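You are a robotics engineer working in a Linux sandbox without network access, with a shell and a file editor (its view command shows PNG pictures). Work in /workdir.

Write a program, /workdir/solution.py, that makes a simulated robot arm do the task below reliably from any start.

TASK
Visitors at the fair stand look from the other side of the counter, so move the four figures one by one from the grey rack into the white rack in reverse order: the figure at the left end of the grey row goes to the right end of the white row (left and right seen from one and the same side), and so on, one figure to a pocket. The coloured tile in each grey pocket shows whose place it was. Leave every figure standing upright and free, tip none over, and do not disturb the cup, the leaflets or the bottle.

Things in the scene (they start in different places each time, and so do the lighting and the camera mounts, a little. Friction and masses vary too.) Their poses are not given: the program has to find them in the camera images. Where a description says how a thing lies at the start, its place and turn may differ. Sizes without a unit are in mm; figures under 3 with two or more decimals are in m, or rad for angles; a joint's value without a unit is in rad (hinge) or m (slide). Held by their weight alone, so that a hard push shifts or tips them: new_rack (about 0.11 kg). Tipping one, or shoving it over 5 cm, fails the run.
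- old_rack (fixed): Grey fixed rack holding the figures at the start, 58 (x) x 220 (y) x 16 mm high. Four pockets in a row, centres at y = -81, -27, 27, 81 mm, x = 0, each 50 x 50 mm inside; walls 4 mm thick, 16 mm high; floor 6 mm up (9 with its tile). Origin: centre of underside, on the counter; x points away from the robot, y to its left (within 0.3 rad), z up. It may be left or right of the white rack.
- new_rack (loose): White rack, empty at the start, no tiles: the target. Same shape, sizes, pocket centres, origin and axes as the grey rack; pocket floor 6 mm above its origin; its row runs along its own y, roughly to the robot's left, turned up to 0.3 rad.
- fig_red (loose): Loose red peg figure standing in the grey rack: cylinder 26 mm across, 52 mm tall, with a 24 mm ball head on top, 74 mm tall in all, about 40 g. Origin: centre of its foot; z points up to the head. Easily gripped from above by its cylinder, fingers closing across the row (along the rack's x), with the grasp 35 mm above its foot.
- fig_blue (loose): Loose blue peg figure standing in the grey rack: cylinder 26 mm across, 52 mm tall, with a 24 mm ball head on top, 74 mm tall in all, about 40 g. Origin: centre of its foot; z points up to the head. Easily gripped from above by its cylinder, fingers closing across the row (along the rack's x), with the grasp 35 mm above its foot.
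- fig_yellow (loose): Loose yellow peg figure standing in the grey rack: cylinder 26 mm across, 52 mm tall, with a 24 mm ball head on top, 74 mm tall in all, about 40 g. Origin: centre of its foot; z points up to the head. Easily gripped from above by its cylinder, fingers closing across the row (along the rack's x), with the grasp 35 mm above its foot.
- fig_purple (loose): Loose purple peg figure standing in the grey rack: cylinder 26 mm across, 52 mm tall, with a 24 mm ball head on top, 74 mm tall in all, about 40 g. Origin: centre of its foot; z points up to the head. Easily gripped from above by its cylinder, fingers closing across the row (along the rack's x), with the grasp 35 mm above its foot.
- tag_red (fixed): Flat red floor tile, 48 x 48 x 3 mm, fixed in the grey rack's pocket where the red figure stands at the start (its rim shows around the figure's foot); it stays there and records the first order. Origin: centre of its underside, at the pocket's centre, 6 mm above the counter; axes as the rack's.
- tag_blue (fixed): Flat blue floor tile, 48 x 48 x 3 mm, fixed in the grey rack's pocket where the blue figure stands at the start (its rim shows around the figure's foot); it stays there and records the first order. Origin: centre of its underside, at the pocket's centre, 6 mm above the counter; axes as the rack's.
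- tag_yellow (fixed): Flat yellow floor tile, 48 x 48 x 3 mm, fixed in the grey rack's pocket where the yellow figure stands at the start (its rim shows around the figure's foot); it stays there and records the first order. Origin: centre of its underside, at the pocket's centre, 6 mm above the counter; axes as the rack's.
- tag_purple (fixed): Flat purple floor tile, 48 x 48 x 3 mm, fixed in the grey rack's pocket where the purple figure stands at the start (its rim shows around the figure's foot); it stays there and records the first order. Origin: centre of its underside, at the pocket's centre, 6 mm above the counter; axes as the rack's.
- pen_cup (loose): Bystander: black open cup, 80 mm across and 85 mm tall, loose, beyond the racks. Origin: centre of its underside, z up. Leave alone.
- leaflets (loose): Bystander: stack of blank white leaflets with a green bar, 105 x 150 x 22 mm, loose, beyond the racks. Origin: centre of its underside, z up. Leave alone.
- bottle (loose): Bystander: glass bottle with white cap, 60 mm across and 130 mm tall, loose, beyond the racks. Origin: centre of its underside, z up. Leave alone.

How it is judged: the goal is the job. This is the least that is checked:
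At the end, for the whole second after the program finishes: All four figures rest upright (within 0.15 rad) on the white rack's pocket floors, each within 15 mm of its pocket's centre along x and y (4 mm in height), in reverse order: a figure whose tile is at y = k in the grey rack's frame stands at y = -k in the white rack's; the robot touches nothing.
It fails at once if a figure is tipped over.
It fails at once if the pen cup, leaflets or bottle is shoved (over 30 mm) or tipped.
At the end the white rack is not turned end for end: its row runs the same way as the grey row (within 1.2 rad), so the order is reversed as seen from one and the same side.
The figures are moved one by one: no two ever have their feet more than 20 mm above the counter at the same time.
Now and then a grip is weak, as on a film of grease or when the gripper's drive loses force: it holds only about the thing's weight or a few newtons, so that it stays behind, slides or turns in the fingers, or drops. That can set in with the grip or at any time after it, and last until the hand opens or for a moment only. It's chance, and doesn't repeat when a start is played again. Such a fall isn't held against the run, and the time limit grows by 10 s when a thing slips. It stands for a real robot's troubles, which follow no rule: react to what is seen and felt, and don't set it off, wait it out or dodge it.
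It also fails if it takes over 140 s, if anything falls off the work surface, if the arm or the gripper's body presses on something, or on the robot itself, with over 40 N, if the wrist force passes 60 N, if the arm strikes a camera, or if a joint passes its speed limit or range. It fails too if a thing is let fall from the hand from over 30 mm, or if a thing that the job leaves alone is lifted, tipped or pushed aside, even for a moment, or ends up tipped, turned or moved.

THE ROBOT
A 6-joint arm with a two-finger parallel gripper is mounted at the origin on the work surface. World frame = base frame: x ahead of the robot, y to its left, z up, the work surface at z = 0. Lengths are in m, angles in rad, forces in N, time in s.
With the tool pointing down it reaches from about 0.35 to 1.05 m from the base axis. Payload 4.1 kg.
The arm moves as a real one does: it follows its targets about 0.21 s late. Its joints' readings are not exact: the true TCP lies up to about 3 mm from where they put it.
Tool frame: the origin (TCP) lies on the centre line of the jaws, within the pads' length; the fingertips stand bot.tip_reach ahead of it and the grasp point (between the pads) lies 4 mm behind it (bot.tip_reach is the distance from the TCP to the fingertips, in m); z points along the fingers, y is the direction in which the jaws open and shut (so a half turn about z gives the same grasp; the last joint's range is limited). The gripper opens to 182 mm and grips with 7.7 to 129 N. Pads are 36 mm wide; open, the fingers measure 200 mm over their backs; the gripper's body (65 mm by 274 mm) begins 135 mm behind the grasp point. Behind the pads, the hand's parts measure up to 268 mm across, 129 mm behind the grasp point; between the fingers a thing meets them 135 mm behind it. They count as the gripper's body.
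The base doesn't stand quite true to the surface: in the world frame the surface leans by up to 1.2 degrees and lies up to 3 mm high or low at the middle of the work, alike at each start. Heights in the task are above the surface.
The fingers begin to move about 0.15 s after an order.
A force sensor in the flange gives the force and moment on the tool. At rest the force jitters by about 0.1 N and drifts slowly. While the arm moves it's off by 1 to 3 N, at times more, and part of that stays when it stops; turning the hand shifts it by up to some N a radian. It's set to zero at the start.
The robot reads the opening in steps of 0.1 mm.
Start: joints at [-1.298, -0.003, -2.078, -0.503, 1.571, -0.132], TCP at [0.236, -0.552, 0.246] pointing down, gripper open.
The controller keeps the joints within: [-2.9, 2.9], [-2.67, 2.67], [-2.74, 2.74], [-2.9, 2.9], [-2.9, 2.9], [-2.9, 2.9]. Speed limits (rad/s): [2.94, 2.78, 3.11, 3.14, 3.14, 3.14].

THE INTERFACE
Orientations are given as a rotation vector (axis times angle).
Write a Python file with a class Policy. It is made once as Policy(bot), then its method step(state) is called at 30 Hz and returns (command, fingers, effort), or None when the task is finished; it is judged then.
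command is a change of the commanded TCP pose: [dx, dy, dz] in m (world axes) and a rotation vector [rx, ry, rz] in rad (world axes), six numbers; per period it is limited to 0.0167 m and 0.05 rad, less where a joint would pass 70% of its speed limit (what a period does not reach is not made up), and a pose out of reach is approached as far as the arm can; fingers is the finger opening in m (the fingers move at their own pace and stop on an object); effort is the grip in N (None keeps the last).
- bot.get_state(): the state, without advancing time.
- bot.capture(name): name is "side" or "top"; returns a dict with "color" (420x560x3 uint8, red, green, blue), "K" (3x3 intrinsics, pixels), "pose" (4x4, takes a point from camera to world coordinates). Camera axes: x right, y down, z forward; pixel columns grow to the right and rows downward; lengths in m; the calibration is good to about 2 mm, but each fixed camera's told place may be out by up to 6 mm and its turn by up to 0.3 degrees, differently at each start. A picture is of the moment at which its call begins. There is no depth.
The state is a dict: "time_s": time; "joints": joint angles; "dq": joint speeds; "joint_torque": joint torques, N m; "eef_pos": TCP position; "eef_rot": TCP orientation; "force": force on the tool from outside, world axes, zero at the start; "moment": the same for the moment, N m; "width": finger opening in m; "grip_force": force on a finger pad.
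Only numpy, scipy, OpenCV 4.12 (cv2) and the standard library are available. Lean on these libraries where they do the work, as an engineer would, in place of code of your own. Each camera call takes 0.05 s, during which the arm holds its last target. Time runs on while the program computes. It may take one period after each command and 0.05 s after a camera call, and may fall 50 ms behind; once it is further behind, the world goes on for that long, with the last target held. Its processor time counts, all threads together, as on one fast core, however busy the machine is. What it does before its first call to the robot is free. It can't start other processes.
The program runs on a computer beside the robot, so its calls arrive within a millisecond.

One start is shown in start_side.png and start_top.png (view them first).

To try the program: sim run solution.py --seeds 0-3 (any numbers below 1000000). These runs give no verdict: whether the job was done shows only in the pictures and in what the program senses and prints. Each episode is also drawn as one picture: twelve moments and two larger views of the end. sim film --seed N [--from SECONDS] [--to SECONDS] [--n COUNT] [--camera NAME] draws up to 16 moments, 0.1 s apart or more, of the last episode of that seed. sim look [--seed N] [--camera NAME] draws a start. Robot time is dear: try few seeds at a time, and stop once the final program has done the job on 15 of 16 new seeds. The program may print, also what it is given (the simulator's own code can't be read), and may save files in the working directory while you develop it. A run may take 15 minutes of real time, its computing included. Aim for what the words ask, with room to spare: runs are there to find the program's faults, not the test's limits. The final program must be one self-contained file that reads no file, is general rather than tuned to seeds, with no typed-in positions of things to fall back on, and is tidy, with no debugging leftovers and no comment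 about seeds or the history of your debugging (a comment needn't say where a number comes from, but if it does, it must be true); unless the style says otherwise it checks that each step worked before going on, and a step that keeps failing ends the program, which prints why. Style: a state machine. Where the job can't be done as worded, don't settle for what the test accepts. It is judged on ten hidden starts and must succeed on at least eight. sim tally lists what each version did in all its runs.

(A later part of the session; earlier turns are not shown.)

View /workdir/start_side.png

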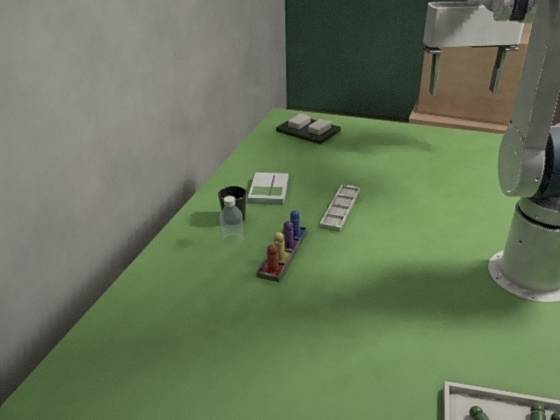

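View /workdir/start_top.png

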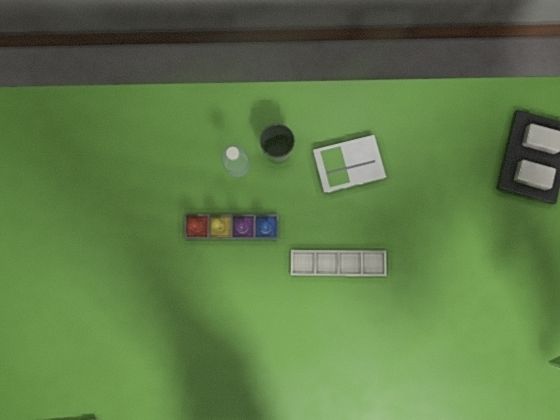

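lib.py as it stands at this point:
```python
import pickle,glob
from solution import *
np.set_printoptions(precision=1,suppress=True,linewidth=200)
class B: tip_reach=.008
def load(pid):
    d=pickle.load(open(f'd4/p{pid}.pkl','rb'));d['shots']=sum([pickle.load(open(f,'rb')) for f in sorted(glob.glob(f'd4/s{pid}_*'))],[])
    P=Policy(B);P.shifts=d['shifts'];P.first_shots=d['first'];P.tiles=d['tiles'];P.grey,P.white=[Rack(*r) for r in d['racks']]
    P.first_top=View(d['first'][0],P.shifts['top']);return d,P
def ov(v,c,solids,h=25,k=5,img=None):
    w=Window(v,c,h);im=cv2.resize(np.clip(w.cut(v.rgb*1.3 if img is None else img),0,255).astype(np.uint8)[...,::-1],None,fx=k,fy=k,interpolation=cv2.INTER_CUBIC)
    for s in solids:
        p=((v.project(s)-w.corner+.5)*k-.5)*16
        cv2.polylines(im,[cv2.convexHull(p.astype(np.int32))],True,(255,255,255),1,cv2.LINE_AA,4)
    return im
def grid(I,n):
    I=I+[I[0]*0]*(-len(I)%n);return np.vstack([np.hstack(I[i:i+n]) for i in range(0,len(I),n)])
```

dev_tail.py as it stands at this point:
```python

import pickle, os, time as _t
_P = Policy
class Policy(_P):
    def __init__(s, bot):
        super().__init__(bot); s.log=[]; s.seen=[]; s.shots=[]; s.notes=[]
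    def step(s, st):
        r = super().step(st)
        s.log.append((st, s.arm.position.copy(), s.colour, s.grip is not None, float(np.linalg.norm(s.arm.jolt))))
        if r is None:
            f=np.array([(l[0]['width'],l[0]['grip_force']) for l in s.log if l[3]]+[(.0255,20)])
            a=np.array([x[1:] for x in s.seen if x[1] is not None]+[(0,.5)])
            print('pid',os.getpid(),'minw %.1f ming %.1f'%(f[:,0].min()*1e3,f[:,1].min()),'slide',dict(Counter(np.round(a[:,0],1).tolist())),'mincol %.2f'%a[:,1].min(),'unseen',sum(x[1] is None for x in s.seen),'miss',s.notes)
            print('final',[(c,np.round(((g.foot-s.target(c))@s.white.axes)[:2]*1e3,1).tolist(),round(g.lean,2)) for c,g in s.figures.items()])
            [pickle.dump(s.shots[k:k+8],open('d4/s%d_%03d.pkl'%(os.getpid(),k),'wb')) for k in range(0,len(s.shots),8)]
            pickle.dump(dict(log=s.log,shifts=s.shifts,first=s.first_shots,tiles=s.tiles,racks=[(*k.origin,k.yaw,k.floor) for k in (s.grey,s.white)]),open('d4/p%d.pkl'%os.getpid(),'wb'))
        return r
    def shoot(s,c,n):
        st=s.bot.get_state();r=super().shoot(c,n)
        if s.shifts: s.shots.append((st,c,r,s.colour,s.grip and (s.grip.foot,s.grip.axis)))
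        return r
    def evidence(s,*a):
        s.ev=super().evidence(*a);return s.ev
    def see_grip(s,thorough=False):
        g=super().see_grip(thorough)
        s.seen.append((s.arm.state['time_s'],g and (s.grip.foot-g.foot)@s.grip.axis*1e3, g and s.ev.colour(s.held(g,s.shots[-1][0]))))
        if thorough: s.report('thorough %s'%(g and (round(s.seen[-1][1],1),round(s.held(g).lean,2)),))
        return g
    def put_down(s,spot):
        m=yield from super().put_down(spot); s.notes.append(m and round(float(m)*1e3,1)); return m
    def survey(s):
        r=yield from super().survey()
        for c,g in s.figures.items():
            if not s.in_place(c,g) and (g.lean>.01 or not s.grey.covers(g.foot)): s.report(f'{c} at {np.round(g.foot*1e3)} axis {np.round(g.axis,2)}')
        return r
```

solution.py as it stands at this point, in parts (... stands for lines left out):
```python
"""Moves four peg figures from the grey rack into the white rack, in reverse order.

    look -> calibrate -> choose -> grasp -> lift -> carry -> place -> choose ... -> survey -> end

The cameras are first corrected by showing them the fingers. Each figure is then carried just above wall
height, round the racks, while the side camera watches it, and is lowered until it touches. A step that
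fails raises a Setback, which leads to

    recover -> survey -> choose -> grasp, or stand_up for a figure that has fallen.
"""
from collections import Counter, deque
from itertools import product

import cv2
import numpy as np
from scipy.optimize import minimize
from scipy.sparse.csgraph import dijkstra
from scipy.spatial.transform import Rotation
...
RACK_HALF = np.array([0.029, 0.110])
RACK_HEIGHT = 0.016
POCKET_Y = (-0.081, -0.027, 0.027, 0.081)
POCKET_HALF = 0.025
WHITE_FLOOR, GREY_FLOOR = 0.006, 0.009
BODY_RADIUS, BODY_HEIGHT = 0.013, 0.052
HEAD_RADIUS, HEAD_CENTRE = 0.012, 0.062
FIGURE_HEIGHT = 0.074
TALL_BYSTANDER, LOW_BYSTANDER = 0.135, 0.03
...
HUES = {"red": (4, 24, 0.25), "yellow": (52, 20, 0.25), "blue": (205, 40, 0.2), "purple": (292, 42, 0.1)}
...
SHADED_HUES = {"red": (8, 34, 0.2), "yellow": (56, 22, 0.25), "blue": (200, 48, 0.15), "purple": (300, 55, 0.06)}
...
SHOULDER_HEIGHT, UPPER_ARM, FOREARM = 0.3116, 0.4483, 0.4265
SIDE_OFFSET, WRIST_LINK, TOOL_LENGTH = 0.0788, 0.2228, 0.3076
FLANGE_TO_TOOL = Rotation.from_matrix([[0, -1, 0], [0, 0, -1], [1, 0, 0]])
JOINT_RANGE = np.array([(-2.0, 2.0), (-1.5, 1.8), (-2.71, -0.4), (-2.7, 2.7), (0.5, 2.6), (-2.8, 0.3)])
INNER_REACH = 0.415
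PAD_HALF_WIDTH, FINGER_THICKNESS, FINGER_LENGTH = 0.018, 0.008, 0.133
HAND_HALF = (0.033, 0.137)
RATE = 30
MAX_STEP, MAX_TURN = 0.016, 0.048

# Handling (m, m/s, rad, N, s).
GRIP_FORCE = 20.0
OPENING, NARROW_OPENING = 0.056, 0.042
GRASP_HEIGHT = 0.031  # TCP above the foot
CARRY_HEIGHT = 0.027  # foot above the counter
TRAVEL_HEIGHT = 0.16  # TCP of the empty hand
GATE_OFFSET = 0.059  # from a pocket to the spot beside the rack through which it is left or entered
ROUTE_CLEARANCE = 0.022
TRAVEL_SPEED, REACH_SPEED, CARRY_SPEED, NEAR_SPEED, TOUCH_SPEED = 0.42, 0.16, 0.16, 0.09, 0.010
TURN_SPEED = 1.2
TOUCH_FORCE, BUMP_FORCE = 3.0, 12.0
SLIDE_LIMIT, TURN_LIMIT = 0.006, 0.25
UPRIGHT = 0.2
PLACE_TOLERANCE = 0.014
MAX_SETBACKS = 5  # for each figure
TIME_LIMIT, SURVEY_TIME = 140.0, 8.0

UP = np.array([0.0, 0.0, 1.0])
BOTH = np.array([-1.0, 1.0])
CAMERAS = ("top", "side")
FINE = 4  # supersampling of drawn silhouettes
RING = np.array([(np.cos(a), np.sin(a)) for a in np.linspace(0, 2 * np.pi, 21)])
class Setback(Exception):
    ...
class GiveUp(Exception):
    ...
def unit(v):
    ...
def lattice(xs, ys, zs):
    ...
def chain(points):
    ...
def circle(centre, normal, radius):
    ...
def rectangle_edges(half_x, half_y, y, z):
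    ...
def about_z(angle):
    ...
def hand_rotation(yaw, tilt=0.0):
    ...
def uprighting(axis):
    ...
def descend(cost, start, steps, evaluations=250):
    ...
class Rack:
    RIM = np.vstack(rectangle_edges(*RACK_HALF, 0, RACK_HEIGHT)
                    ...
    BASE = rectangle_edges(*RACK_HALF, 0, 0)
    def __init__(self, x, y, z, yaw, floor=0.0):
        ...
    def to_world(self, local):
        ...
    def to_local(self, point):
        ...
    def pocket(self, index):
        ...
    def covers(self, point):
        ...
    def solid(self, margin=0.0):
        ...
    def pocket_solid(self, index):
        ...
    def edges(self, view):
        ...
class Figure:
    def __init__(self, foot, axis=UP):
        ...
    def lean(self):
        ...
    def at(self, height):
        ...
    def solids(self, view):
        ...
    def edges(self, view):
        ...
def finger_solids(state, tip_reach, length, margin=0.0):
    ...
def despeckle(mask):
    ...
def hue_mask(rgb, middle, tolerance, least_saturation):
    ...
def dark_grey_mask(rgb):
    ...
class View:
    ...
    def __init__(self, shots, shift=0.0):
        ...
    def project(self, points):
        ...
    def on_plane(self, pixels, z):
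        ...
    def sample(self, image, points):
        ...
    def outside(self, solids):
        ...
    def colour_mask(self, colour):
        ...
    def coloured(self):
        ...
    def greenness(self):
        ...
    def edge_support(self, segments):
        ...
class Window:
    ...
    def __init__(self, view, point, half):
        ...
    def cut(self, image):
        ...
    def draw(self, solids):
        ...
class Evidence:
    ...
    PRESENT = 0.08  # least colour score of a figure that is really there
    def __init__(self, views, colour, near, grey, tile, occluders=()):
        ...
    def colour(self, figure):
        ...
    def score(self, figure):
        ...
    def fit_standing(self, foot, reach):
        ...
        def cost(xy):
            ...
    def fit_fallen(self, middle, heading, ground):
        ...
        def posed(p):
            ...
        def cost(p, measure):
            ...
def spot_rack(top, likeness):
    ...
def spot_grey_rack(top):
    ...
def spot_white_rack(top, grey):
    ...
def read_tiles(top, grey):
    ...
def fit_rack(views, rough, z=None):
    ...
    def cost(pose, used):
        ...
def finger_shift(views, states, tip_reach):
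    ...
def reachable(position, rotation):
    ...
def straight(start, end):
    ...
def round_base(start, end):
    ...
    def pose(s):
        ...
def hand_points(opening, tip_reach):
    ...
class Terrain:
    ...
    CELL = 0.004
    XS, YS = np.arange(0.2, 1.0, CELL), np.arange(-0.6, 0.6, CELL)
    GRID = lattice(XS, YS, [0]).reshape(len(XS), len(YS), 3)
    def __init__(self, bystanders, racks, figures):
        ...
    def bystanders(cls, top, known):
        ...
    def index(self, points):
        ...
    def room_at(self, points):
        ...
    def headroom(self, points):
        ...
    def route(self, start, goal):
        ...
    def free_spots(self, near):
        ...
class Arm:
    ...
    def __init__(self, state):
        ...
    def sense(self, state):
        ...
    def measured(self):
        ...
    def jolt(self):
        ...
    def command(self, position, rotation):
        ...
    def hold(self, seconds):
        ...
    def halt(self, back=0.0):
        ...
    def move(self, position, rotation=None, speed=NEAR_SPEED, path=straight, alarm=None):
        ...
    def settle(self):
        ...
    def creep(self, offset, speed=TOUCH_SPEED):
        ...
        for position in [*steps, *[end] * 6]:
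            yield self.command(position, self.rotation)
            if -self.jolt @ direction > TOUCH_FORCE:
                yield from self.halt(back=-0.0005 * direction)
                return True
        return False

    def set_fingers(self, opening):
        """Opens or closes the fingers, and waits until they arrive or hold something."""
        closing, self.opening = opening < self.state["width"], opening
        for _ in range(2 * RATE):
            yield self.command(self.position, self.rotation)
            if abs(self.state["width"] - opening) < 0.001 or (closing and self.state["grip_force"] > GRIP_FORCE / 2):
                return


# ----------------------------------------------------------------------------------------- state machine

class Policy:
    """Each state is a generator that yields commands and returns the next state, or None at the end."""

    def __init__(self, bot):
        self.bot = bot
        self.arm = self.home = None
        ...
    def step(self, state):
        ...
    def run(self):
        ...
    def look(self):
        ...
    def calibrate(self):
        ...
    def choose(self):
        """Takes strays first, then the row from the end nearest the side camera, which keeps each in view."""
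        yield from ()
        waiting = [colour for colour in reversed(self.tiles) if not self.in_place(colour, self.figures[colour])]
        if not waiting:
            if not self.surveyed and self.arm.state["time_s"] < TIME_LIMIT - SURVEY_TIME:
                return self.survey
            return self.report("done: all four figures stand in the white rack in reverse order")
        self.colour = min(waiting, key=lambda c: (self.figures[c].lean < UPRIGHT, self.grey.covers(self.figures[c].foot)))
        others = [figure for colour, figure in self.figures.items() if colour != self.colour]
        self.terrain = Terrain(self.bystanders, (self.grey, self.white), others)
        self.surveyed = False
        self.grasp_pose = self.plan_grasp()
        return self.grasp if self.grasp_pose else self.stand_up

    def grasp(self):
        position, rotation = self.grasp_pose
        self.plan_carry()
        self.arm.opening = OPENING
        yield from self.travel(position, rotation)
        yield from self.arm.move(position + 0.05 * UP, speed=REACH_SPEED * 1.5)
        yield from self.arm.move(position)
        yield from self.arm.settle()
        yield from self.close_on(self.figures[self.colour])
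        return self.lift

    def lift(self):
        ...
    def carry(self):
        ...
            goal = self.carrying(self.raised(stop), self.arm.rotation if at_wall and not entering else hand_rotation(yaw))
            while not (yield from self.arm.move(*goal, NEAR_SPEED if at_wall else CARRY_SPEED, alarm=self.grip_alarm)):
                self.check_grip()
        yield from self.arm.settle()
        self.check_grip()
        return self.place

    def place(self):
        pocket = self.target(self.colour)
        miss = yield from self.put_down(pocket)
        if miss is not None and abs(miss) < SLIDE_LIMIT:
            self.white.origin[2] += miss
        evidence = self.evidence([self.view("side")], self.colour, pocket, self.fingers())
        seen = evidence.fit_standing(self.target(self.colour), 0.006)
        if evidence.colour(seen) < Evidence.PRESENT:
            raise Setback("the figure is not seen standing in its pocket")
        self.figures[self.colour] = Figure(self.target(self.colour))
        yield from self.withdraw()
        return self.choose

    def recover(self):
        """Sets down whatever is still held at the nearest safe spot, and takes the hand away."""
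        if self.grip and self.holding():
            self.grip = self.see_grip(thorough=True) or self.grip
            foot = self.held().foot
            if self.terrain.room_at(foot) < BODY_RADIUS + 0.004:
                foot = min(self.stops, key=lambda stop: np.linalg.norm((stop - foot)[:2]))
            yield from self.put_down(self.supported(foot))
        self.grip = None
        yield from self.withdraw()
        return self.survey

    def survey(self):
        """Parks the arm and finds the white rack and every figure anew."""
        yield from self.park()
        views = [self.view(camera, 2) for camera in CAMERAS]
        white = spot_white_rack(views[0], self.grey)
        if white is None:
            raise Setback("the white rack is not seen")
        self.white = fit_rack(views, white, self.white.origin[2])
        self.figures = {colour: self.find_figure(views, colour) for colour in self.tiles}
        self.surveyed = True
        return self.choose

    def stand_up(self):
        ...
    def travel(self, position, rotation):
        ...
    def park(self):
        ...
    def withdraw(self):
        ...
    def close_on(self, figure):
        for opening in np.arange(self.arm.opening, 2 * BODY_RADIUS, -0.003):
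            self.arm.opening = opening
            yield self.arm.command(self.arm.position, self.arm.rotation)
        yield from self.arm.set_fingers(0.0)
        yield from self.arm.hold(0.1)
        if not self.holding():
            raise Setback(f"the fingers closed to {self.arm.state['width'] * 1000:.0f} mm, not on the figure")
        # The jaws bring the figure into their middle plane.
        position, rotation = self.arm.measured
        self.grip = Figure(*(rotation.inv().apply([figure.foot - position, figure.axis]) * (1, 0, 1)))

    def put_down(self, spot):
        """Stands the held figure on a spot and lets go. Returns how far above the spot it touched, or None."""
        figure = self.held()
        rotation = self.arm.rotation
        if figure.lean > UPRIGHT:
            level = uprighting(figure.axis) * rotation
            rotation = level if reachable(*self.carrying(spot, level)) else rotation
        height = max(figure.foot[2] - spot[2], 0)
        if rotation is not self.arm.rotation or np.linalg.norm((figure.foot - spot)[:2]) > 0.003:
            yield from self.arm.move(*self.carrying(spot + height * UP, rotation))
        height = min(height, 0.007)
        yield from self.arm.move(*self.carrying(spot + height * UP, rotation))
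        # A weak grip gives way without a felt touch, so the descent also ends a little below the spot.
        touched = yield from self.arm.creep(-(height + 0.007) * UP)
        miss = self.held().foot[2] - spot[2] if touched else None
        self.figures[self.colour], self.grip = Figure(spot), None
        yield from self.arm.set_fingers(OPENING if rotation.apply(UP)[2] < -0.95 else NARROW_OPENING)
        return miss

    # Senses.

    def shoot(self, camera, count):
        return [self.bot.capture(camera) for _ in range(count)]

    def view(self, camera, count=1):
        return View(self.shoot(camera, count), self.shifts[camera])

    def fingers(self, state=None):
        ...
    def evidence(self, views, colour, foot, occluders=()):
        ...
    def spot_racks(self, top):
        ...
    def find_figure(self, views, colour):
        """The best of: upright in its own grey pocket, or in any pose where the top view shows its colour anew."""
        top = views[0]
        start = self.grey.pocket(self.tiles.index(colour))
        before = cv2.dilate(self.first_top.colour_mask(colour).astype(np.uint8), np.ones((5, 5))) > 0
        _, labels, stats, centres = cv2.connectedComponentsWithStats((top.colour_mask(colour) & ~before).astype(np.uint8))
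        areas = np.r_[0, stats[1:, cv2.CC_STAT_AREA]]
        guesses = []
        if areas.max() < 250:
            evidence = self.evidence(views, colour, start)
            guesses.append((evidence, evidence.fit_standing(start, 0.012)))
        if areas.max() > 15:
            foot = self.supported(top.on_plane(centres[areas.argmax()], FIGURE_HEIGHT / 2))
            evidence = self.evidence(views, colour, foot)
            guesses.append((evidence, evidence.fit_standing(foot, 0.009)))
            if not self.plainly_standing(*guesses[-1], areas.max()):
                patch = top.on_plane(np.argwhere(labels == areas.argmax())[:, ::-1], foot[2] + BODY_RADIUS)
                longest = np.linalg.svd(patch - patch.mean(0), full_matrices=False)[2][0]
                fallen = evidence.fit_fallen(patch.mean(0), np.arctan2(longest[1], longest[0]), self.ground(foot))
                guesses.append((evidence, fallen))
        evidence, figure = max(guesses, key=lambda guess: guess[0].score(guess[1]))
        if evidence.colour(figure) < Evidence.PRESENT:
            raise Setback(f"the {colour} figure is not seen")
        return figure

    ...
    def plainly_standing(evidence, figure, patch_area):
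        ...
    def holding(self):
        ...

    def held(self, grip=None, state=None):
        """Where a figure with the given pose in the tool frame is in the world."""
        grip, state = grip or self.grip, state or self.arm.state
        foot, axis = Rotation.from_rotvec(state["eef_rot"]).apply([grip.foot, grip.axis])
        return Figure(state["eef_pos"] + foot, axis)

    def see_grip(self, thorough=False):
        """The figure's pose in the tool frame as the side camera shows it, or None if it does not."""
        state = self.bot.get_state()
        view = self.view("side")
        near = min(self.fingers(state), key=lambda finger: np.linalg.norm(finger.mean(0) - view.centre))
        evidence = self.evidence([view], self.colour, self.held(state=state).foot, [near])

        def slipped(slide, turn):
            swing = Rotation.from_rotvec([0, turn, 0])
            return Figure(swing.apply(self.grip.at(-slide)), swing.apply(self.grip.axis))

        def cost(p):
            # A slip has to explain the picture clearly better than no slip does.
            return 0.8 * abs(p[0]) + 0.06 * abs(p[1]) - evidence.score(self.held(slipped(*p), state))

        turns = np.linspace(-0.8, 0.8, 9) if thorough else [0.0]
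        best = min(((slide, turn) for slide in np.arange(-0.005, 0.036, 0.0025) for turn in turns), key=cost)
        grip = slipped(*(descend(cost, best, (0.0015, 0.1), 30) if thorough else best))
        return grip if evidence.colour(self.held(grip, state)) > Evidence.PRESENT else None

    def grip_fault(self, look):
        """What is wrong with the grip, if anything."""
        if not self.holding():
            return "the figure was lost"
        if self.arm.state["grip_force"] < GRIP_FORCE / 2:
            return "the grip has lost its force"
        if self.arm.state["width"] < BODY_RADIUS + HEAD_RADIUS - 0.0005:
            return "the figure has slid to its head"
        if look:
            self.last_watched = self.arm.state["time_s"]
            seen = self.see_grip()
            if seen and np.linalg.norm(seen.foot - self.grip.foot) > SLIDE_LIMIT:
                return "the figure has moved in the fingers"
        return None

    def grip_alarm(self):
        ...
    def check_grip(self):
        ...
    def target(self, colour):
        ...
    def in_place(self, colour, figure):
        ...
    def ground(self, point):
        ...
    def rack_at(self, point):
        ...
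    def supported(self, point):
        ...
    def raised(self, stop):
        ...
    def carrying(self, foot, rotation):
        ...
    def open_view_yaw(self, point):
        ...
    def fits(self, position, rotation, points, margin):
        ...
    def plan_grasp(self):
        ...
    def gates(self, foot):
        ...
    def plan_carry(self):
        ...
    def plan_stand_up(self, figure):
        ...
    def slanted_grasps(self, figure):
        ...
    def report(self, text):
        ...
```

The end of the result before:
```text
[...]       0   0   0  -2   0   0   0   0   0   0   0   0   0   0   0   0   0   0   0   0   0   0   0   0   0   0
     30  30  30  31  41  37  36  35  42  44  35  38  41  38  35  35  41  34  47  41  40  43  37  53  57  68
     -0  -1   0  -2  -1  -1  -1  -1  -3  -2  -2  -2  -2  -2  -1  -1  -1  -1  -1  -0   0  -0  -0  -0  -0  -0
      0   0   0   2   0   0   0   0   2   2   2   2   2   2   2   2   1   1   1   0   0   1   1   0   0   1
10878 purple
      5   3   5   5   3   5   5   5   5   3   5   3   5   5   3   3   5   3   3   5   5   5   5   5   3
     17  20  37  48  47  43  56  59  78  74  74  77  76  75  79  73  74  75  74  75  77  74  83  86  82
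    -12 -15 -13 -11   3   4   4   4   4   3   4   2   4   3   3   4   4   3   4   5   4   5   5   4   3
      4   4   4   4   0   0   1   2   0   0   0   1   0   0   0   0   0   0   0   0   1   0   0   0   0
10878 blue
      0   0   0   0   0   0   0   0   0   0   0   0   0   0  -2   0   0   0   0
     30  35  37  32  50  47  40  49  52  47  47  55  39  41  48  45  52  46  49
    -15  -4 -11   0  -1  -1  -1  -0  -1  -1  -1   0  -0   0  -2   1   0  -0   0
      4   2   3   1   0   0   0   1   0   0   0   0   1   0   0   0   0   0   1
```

```bash
cd /workdir; cat > ed.py <<'E'
s=open('solution.py').read()
def rep(a,b):
    global s
    assert s.count(a)==1,(s.count(a),a)
    s=s.replace(a,b)
def between(a,b,new):
    global s
    i=s.index(a);j=s.index(b,i);s=s[:i]+new+s[j:]
def save(): open('solution.py','w').write(s)
E
python3 - <<'E'
from ed import *
rep("CARRY_HEIGHT = 0.027","CARRY_HEIGHT = 0.029")
rep("SLIDE_LIMIT, TURN_LIMIT = 0.006, 0.25","SLIDE_LIMIT, TURN_LIMIT = 0.006, 0.35  # a figure let go with less lean than this rights itself")
rep("0.09, 0.010","0.09, 0.011")
between('    def set_fingers','# ------','''    def set_fingers(self, opening):
        """Opens or closes the fingers, and waits until they arrive or stop."""
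        self.opening = opening
        widths = deque(maxlen=9)
        for _ in range(2 * RATE):
            yield self.command(self.position, self.rotation)
            widths.append(self.state["width"])
            if abs(widths[-1] - opening) < 0.001 or (len(widths) == widths.maxlen and np.ptp(widths) < 0.0003):
                return


''')
rep('''        yield from self.arm.set_fingers(0.0)
        yield from self.arm.hold(0.1)
''','''        yield from self.arm.set_fingers(0.0)
''')
between('    def grasp(self)','    def lift(','''    def approach(self):
        position, rotation = self.grasp_pose
        self.arm.opening = OPENING
        yield from self.travel(position, rotation)
        yield from self.arm.move(position + 0.05 * UP, speed=REACH_SPEED * 1.5)
        return self.grasp

    def grasp(self):
        self.plan_carry()
        yield from self.arm.move(*self.grasp_pose)
        yield from self.arm.settle()
        yield from self.close_on(self.figures[self.colour])
        return self.lift

''')
rep("return self.grasp if self.grasp_pose","return self.approach if self.grasp_pose")
between('    def place(self)','    def survey(','''    def place(self):
        yield from self.put_down(self.target(self.colour))
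        yield from self.withdraw()
        return self.choose

    def recover(self):
        """Sets down whatever is still held at the nearest safe spot, then grips it anew or goes to look for it."""
        if self.grip and self.holding():
            before = self.grip
            self.grip = self.see_grip(thorough=True) or before
            spot = self.held().foot
            if self.terrain.room_at(spot) < BODY_RADIUS + 0.004:
                spot = min(self.stops, key=lambda stop: np.linalg.norm((stop - spot)[:2]))
            # One camera cannot tell where a figure is that slid while the hand was moving sideways.
            known = spot is self.stops[0] or np.linalg.norm(self.grip.foot - before.foot) < SLIDE_LIMIT
            yield from self.put_down(self.supported(spot))
            if known and self.grasp_pose and not self.in_place(self.colour, self.figures[self.colour]):
                self.grasp_pose = self.figures[self.colour].at(GRASP_HEIGHT), self.arm.rotation
                return self.grasp
        self.grip = None
        yield from self.withdraw()
        return self.survey

''')
between('    def put_down(','    # Senses.','''    def put_down(self, spot):
        """Stands the held figure on a spot, lets go, and checks that it stands there."""
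        figure = self.held()
        rotation = self.arm.rotation
        if figure.lean > TURN_LIMIT:
            level = uprighting(figure.axis) * rotation
            rotation = level if reachable(*self.carrying(spot, level)) else rotation
        height = max(figure.foot[2] - spot[2], 0)
        if rotation is not self.arm.rotation or np.linalg.norm((figure.foot - spot)[:2]) > 0.003:
            yield from self.arm.move(*self.carrying(spot + height * UP, rotation))
        height = min(height, 0.009)
        yield from self.arm.move(*self.carrying(spot + height * UP, rotation))
        # A weak grip gives way without a felt touch, so the descent also ends a little below the spot.
        yield from self.arm.creep(-(height + 0.007) * UP)
        self.figures[self.colour], self.grip = Figure(spot), None
        upright_hand = rotation.apply(UP)[2] < -0.95
        yield from self.arm.set_fingers(OPENING if upright_hand else NARROW_OPENING)
        if upright_hand:
            evidence = self.evidence([self.view("side")], self.colour, spot, self.fingers())
            if evidence.colour(evidence.fit_standing(spot, 0.006)) < Evidence.PRESENT:
                raise Setback("the figure is not seen standing where it was put")

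''')
between('    def see_grip(','    def grip_fault','''    def see_grip(self, thorough=False):
        """The figure's pose in the tool frame as the side camera shows it, or None if it does not.

        It allows for a slide down the fingers and, if `thorough` and clear of the racks, for a large turn.
        """
        state = self.bot.get_state()
        view = self.view("side")
        foot = self.held(state=state).foot
        near_finger = min(self.fingers(state), key=lambda finger: np.linalg.norm(finger.mean(0) - view.centre))
        evidence = self.evidence([view], self.colour, foot, [near_finger])

        def slipped(slide, turn):
            swing = Rotation.from_rotvec([0, turn, 0])
            return Figure(swing.apply(self.grip.at(-slide)), swing.apply(self.grip.axis))

        def cost(slip):
            # A slip has to explain the picture clearly better than no slip does.
            return 0.8 * abs(slip[0]) + 0.1 * abs(slip[1]) - evidence.score(self.held(slipped(*slip), state))

        slides = np.arange(0, 0.036, 0.0025)
        best = min(product(slides, [0.0]), key=cost)
        if thorough and not self.rack_at(foot):
            turned = descend(cost, min(product(slides, np.linspace(-1, 1, 11)), key=cost), (0.0015, 0.1), 30)
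            best = turned if abs(turned[1]) > TURN_LIMIT else best
        grip = slipped(*best)
        return grip if evidence.colour(self.held(grip, state)) > Evidence.PRESENT else None

''')
rep('''        evidence, figure = max(guesses, key=lambda guess: guess[0].score(guess[1]))
        if evidence.colour(figure) < Evidence.PRESENT:
''','''        # The freer fit of a leaning pose has to be clearly better to be believed.
        evidence, figure = max(guesses, key=lambda guess: guess[0].score(guess[1]) - 0.04 * (guess[1].lean > 0))
        if evidence.colour(figure) < Evidence.PRESENT and not self.grey.covers(figure.foot):
''')
rep('''    look -> calibrate -> choose -> grasp -> lift -> carry -> place -> choose ... -> survey -> end''','''    look -> calibrate -> choose -> approach -> grasp -> lift -> carry -> place -> choose ... -> survey -> end''')
rep('''    recover -> survey -> choose -> grasp, or stand_up for a figure that has fallen.''','''    recover -> grasp, if the figure could be set down at a known spot, or
    recover -> survey -> choose -> approach, or stand_up for a figure that has fallen.''')
save()
s=open('dev_tail.py').read()
i=s.index('    def put_down');j=s.index('    def survey')
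s=s[:i]+'''    def put_down(s,spot):
        g=s.grip;c=s.arm.creep
        def creep(*a):
            t=yield from c(*a); s.notes.append(round(float(s.held().foot[2]-spot[2])*1e3,1) if t else None); return t
        s.arm.creep=creep
        try: yield from super().put_down(spot)
        finally: s.arm.creep=c
'''+s[j:]
s=s.replace("(round(s.seen[-1][1],1)","(round(float(s.seen[-1][1]),1)")
open('dev_tail.py','w').write(s)
E
cat solution.py dev_tail.py > dev.py; sim run dev.py --seeds 8-15 | grep -v -e drawn -e printed
```

```text
seed 8: ran (75.11 s, 1.62 s of it while the program computed)
  peaks (forces smoothed over 0.04 s; joint_speed as a share of its limit): {'wrist_N': 13.23, 'joint_speed': 0.36}
    [ 72.9 s] red: done: all four figures stand in the white rack in reverse order
    pid 29608 minw 25.5 ming 13.3 slide {2.5: 14, 0.0: 76} mincol 0.10 unseen 20 miss [-2.9, -2.0, None, None]
    final [('red', [0.6, 1.0], 0.0), ('blue', [1.0, 3.9], 0.0), ('yellow', [1.5, 0.2], 0.0), ('purple', [0.7, 5.4], 0.0)]
seed 9: ran (72.93 s, 1.73 s of it while the program computed)
  peaks (forces smoothed over 0.04 s; joint_speed as a share of its limit): {'wrist_N': 19.84, 'joint_speed': 0.5}
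    [ 14.1 s] blue: lift: the grip has lost its force
    [ 14.1 s] blue: thorough (20.0, 0.0)
    [ 70.6 s] red: done: all four figures stand in the white rack in reverse order
    pid 29607 minw 25.5 ming 0.7 slide {20.0: 1, 0.0: 93, 2.5: 2} mincol 0.30 unseen 0 miss [None, 2.1, 2.9, 3.8, 4.5]
    final [('red', [0.6, -10.1], 0.0), ('yellow', [0.7, -2.8], 0.0), ('purple', [-0.9, -2.3], 0.0), ('blue', [-0.8, -6.9], 0.0)]
seed 10: ran (73.73 s, 1.64 s of it while the program computed)
  peaks (forces smoothed over 0.04 s; joint_speed as a share of its limit): {'wrist_N': 21.19, 'joint_speed': 0.33}
    [ 26.8 s] red: carry: the grip has lost its force
    [ 26.8 s] red: thorough (0.0, 0.0)
    [ 71.5 s] purple: done: all four figures stand in the white rack in reverse order
    pid 29610 minw 25.5 ming 9.5 slide {0.0: 76, 2.5: 19} mincol 0.33 unseen 0 miss [1.5, None, -3.9, 3.3, 4.1]
    final [('purple', [1.8, -0.0], 0.0), ('blue', [1.2, 2.1], 0.0), ('red', [0.6, -5.1], 0.0), ('yellow', [1.0, 3.3], 0.0)]
seed 11: ran (70.97 s, 1.58 s of it while the program computed)
  peaks (forces smoothed over 0.04 s; joint_speed as a share of its limit): {'wrist_N': 16.9, 'joint_speed': 0.36}
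    [ 68.8 s] purple: done: all four figures stand in the white rack in reverse order
    pid 29606 minw 25.5 ming 3.0 slide {0.0: 75, 2.5: 10, 5.0: 11, 7.5: 2} mincol 0.13 unseen 4 miss [-2.2, 3.4, -0.4, 0.6]
    final [('purple', [2.3, 0.7], 0.0), ('red', [1.3, 5.1], 0.0), ('yellow', [1.2, 5.4], 0.0), ('blue', [0.8, 1.2], 0.0)]
seed 12: ran (72.47 s, 1.5 s of it while the program computed)
  peaks (forces smoothed over 0.04 s; joint_speed as a share of its limit): {'wrist_N': 20.94, 'joint_speed': 0.63}
    [ 70.3 s] red: done: all four figures stand in the white rack in reverse order
    pid 26799 minw 25.5 ming 20.0 slide {0.0: 104, 2.5: 5} mincol 0.21 unseen 0 miss [0.6, 1.6, 2.4, 3.4]
    final [('red', [1.5, -2.0], 0.0), ('blue', [2.0, -4.5], 0.0), ('yellow', [0.5, -3.8], 0.0), ('purple', [-1.1, 0.1], 0.0)]
seed 13: ran (68.18 s, 1.53 s of it while the program computed)
  peaks (forces smoothed over 0.04 s; joint_speed as a share of its limit): {'wrist_N': 19.25, 'joint_speed': 0.61}
    [ 66.1 s] red: done: all four figures stand in the white rack in reverse order
    pid 2228 minw 25.5 ming 20.0 slide {0.0: 57, 2.5: 38, 5.0: 1} mincol 0.35 unseen 0 miss [5.1, 6.1, 7.0, 7.9]
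    final [('red', [2.0, -5.2], 0.0), ('blue', [1.8, -5.4], 0.0), ('yellow', [3.9, -3.6], 0.0), ('purple', [0.1, -0.8], 0.0)]
seed 14: ran (76.18 s, 1.55 s of it while the program computed)
  peaks (forces smoothed over 0.04 s; joint_speed as a share of its limit): {'wrist_N': 15.57, 'joint_speed': 0.37}
    [ 74.0 s] red: done: all four figures stand in the white rack in reverse order
    pid 6478 minw 25.5 ming 20.0 slide {0.0: 111, 2.5: 10} mincol 0.24 unseen 0 miss [2.3, 3.1, 4.0, 4.8]
    final [('red', [2.6, -5.0], 0.0), ('yellow', [2.3, -4.2], 0.0), ('blue', [1.1, -3.4], 0.0), ('purple', [-0.1, -0.5], 0.0)]
seed 15: ran (70.09 s, 1.52 s of it while the program computed)
  peaks (forces smoothed over 0.04 s; joint_speed as a share of its limit): {'wrist_N': 21.53, 'joint_speed': 0.35}
    [ 68.0 s] yellow: done: all four figures stand in the white rack in reverse order
    pid 8385 minw 25.5 ming 13.6 slide {0.0: 83, 2.5: 15} mincol 0.16 unseen 1 miss [-0.4, None, 1.4, 2.3]
    final [('yellow', [1.1, -0.9], 0.0), ('red', [0.9, 3.0], 0.0), ('purple', [-0.3, 5.0], 0.0), ('blue', [0.8, 3.5], 0.0)]
8 run
```

```bash
cd /workdir; cat > t4.py <<'E'
from lib import *
import solution as S
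miss={29608:-1.6,29607:3.3,29610:2.8,29606:-.8,26799:2,2228:6.5,6478:3.55,8385:.9}
def junction(r,view):
    x,y,_=r.to_local(view.centre);E=[]
    for py in POCKET_Y:
        e=rectangle_edges(POCKET_HALF,POCKET_HALF,py,r.floor)  # +y,-x,-y,+x walls
        E+=[k for k,seen in zip(e,(y<py-.025,x>.025,y>py+.025,x<-.025)) if seen]
    return r.to_world(np.vstack(E)) if E else np.zeros((0,2,3))
def region(view,r,figs):
    w=region.w
    def quads(hx,hy,y,z0,z1):
        c=[(hx,y+hy),(-hx,y+hy),(-hx,y-hy),(hx,y-hy)]
        return [r.to_world([(*a,z0),(*b,z0),(*a,z1),(*b,z1)]) for a,b in zip(c,c[1:]+c[:1])]
    x,y,_=r.to_local(view.centre)
    top=w.draw([r.to_world(lattice(BOTH*.029,BOTH*.11,[.016]))]);whole=w.draw([r.solid()])
    opens=[w.draw([r.to_world(lattice(BOTH*.025,py+BOTH*.025,[.016]))]) for py in POCKET_Y];op=sum(opens)
    fy=w.draw([quads(.029,.11,0,0,.016)[0]]);fx=np.clip(whole-top-fy,0,1)
    iy=np.minimum(op,w.draw([quads(.025,.025,py,r.floor,.016)[2] for py in POCKET_Y]))
    ix=np.minimum(op-iy,w.draw([quads(.025,.025,py,r.floor,.016)[3 if x<0 else 1] for py in POCKET_Y]))
    fl=[np.clip(o-iy-ix,0,1) for o in opens]
    L=[1-whole,top-op,fy,fx,iy,ix]+fl
    A=np.stack([cv2.GaussianBlur(l,(0,0),.6)[region.m] for l in L],1);b=w.cut(view.rgb)[region.m]@[.3,.59,.11]
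    res=b-A@np.linalg.lstsq(A,b,rcond=None)[0]
    return np.abs(res).mean()
zs=np.arange(-10,14)*.001
for pid,m in miss.items():
    d,P=load(pid);V=[View(f,P.shifts[c]) for f,c in zip(d['first'],CAMERAS)]
    out=[]
    for r in (fit_rack(V,spot_grey_rack(V[0])),fit_rack(V,spot_white_rack(V[0],P.grey))):
        px=V[0].project(r.origin);RK=[Rack(*V[0].on_plane(px,z),r.yaw,r.floor) for z in zs]
        e2=[V[1].edge_support(np.vstack([k.edges(V[1]),junction(k,V[1])])) for k in RK]
        region.w=w=Window(V[1],r.origin,56);figs=[Figure(P.grey.pocket(i)) for i in range(4)]
        region.m=(cv2.dilate(w.draw([r.solid()]),np.ones((9,9)))>.5)&(cv2.dilate(w.draw(sum([f.solids(V[1]) for f in figs],[])),np.ones((5,5)))<.5)
        rg=[region(V[1],k,figs) for k in RK]
        out.append(np.array([r.origin[2],zs[np.argmax(e2)],zs[np.argmin(rg)]])*1e3-8*r.origin[1]-2*(r.origin[0]-.5))
    true=(P.white.origin[2]-P.grey.origin[2])*1e3+m-.9
    # final positions by the top view alone
    top=View([s for s in d['shots'] if s[1]=='top'][-1][2],P.shifts['top'])
    fin=[((P.evidence([top],c,P.target(c)).fit_standing(P.target(c),.012).foot-P.target(c))@P.white.axes)[:2]*1e3 for c in P.tiles]
    print(pid,'grey',out[0],'white',out[1],'true-plane',round(true-8*(P.white.origin-P.grey.origin)[1]-2*(P.white.origin-P.grey.origin)[0],1),*fin)
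E
python3 t4.py
```

```text
29608 grey [-0.1  0.   2. ] white [1.6 1.7 1.7] true-plane -0.8 [0.9 3.3] [1.  3.9] [2.3 3.2] [0.3 5.7]
29607 grey [1.6 5.1 1.1] white [-1.9 -0.9 -0.9] true-plane -1.1 [-1.8 -4.6] [-1.2 -2.9] [-2.  -4.4] [-2.  -2.4]
29610 grey [3.5 3.4 4.4] white [0.7 0.7 1.7] true-plane -0.9 [2.4 0.2] [1.5 2.7] [ 0.8 -5.1] [2.1 3.7]
29606 grey [1.6 1.4 1.4] white [2.5 3.  3. ] true-plane -0.9 [2.  0.6] [1.5 4.8] [0.6 6. ] [0.4 1.7]
26799 grey [2.  1.4 1.4] white [-0.2 -0.3  2.7] true-plane -1.1 [ 1.3 -1.5] [ 1.6 -5.2] [ 0.9 -6.3] [-1.3  0. ]
2228 grey [4.4 4.6 4.6] white [-2.4 -1.8 -0.8] true-plane -1.2 [ 2.6 -4.4] [ 1.9 -4.1] [ 4.8 -2.6] [ 0.3 -0.2]
6478 grey [3.2 2.5 2.5] white [-0.6 -0.2  0.8] true-plane -1.1 [ 2.6 -4.4] [ 1.8 -3. ] [ 1.  -3.2] [-0.4 -0.2]
8385 grey [ 1.5  1.9 -8.1] white [0.5 0.6 1.6] true-plane -1.0 [0.6 3.6] [1.2 3.9] [-0.   4.7] [0.7 3.3]
```

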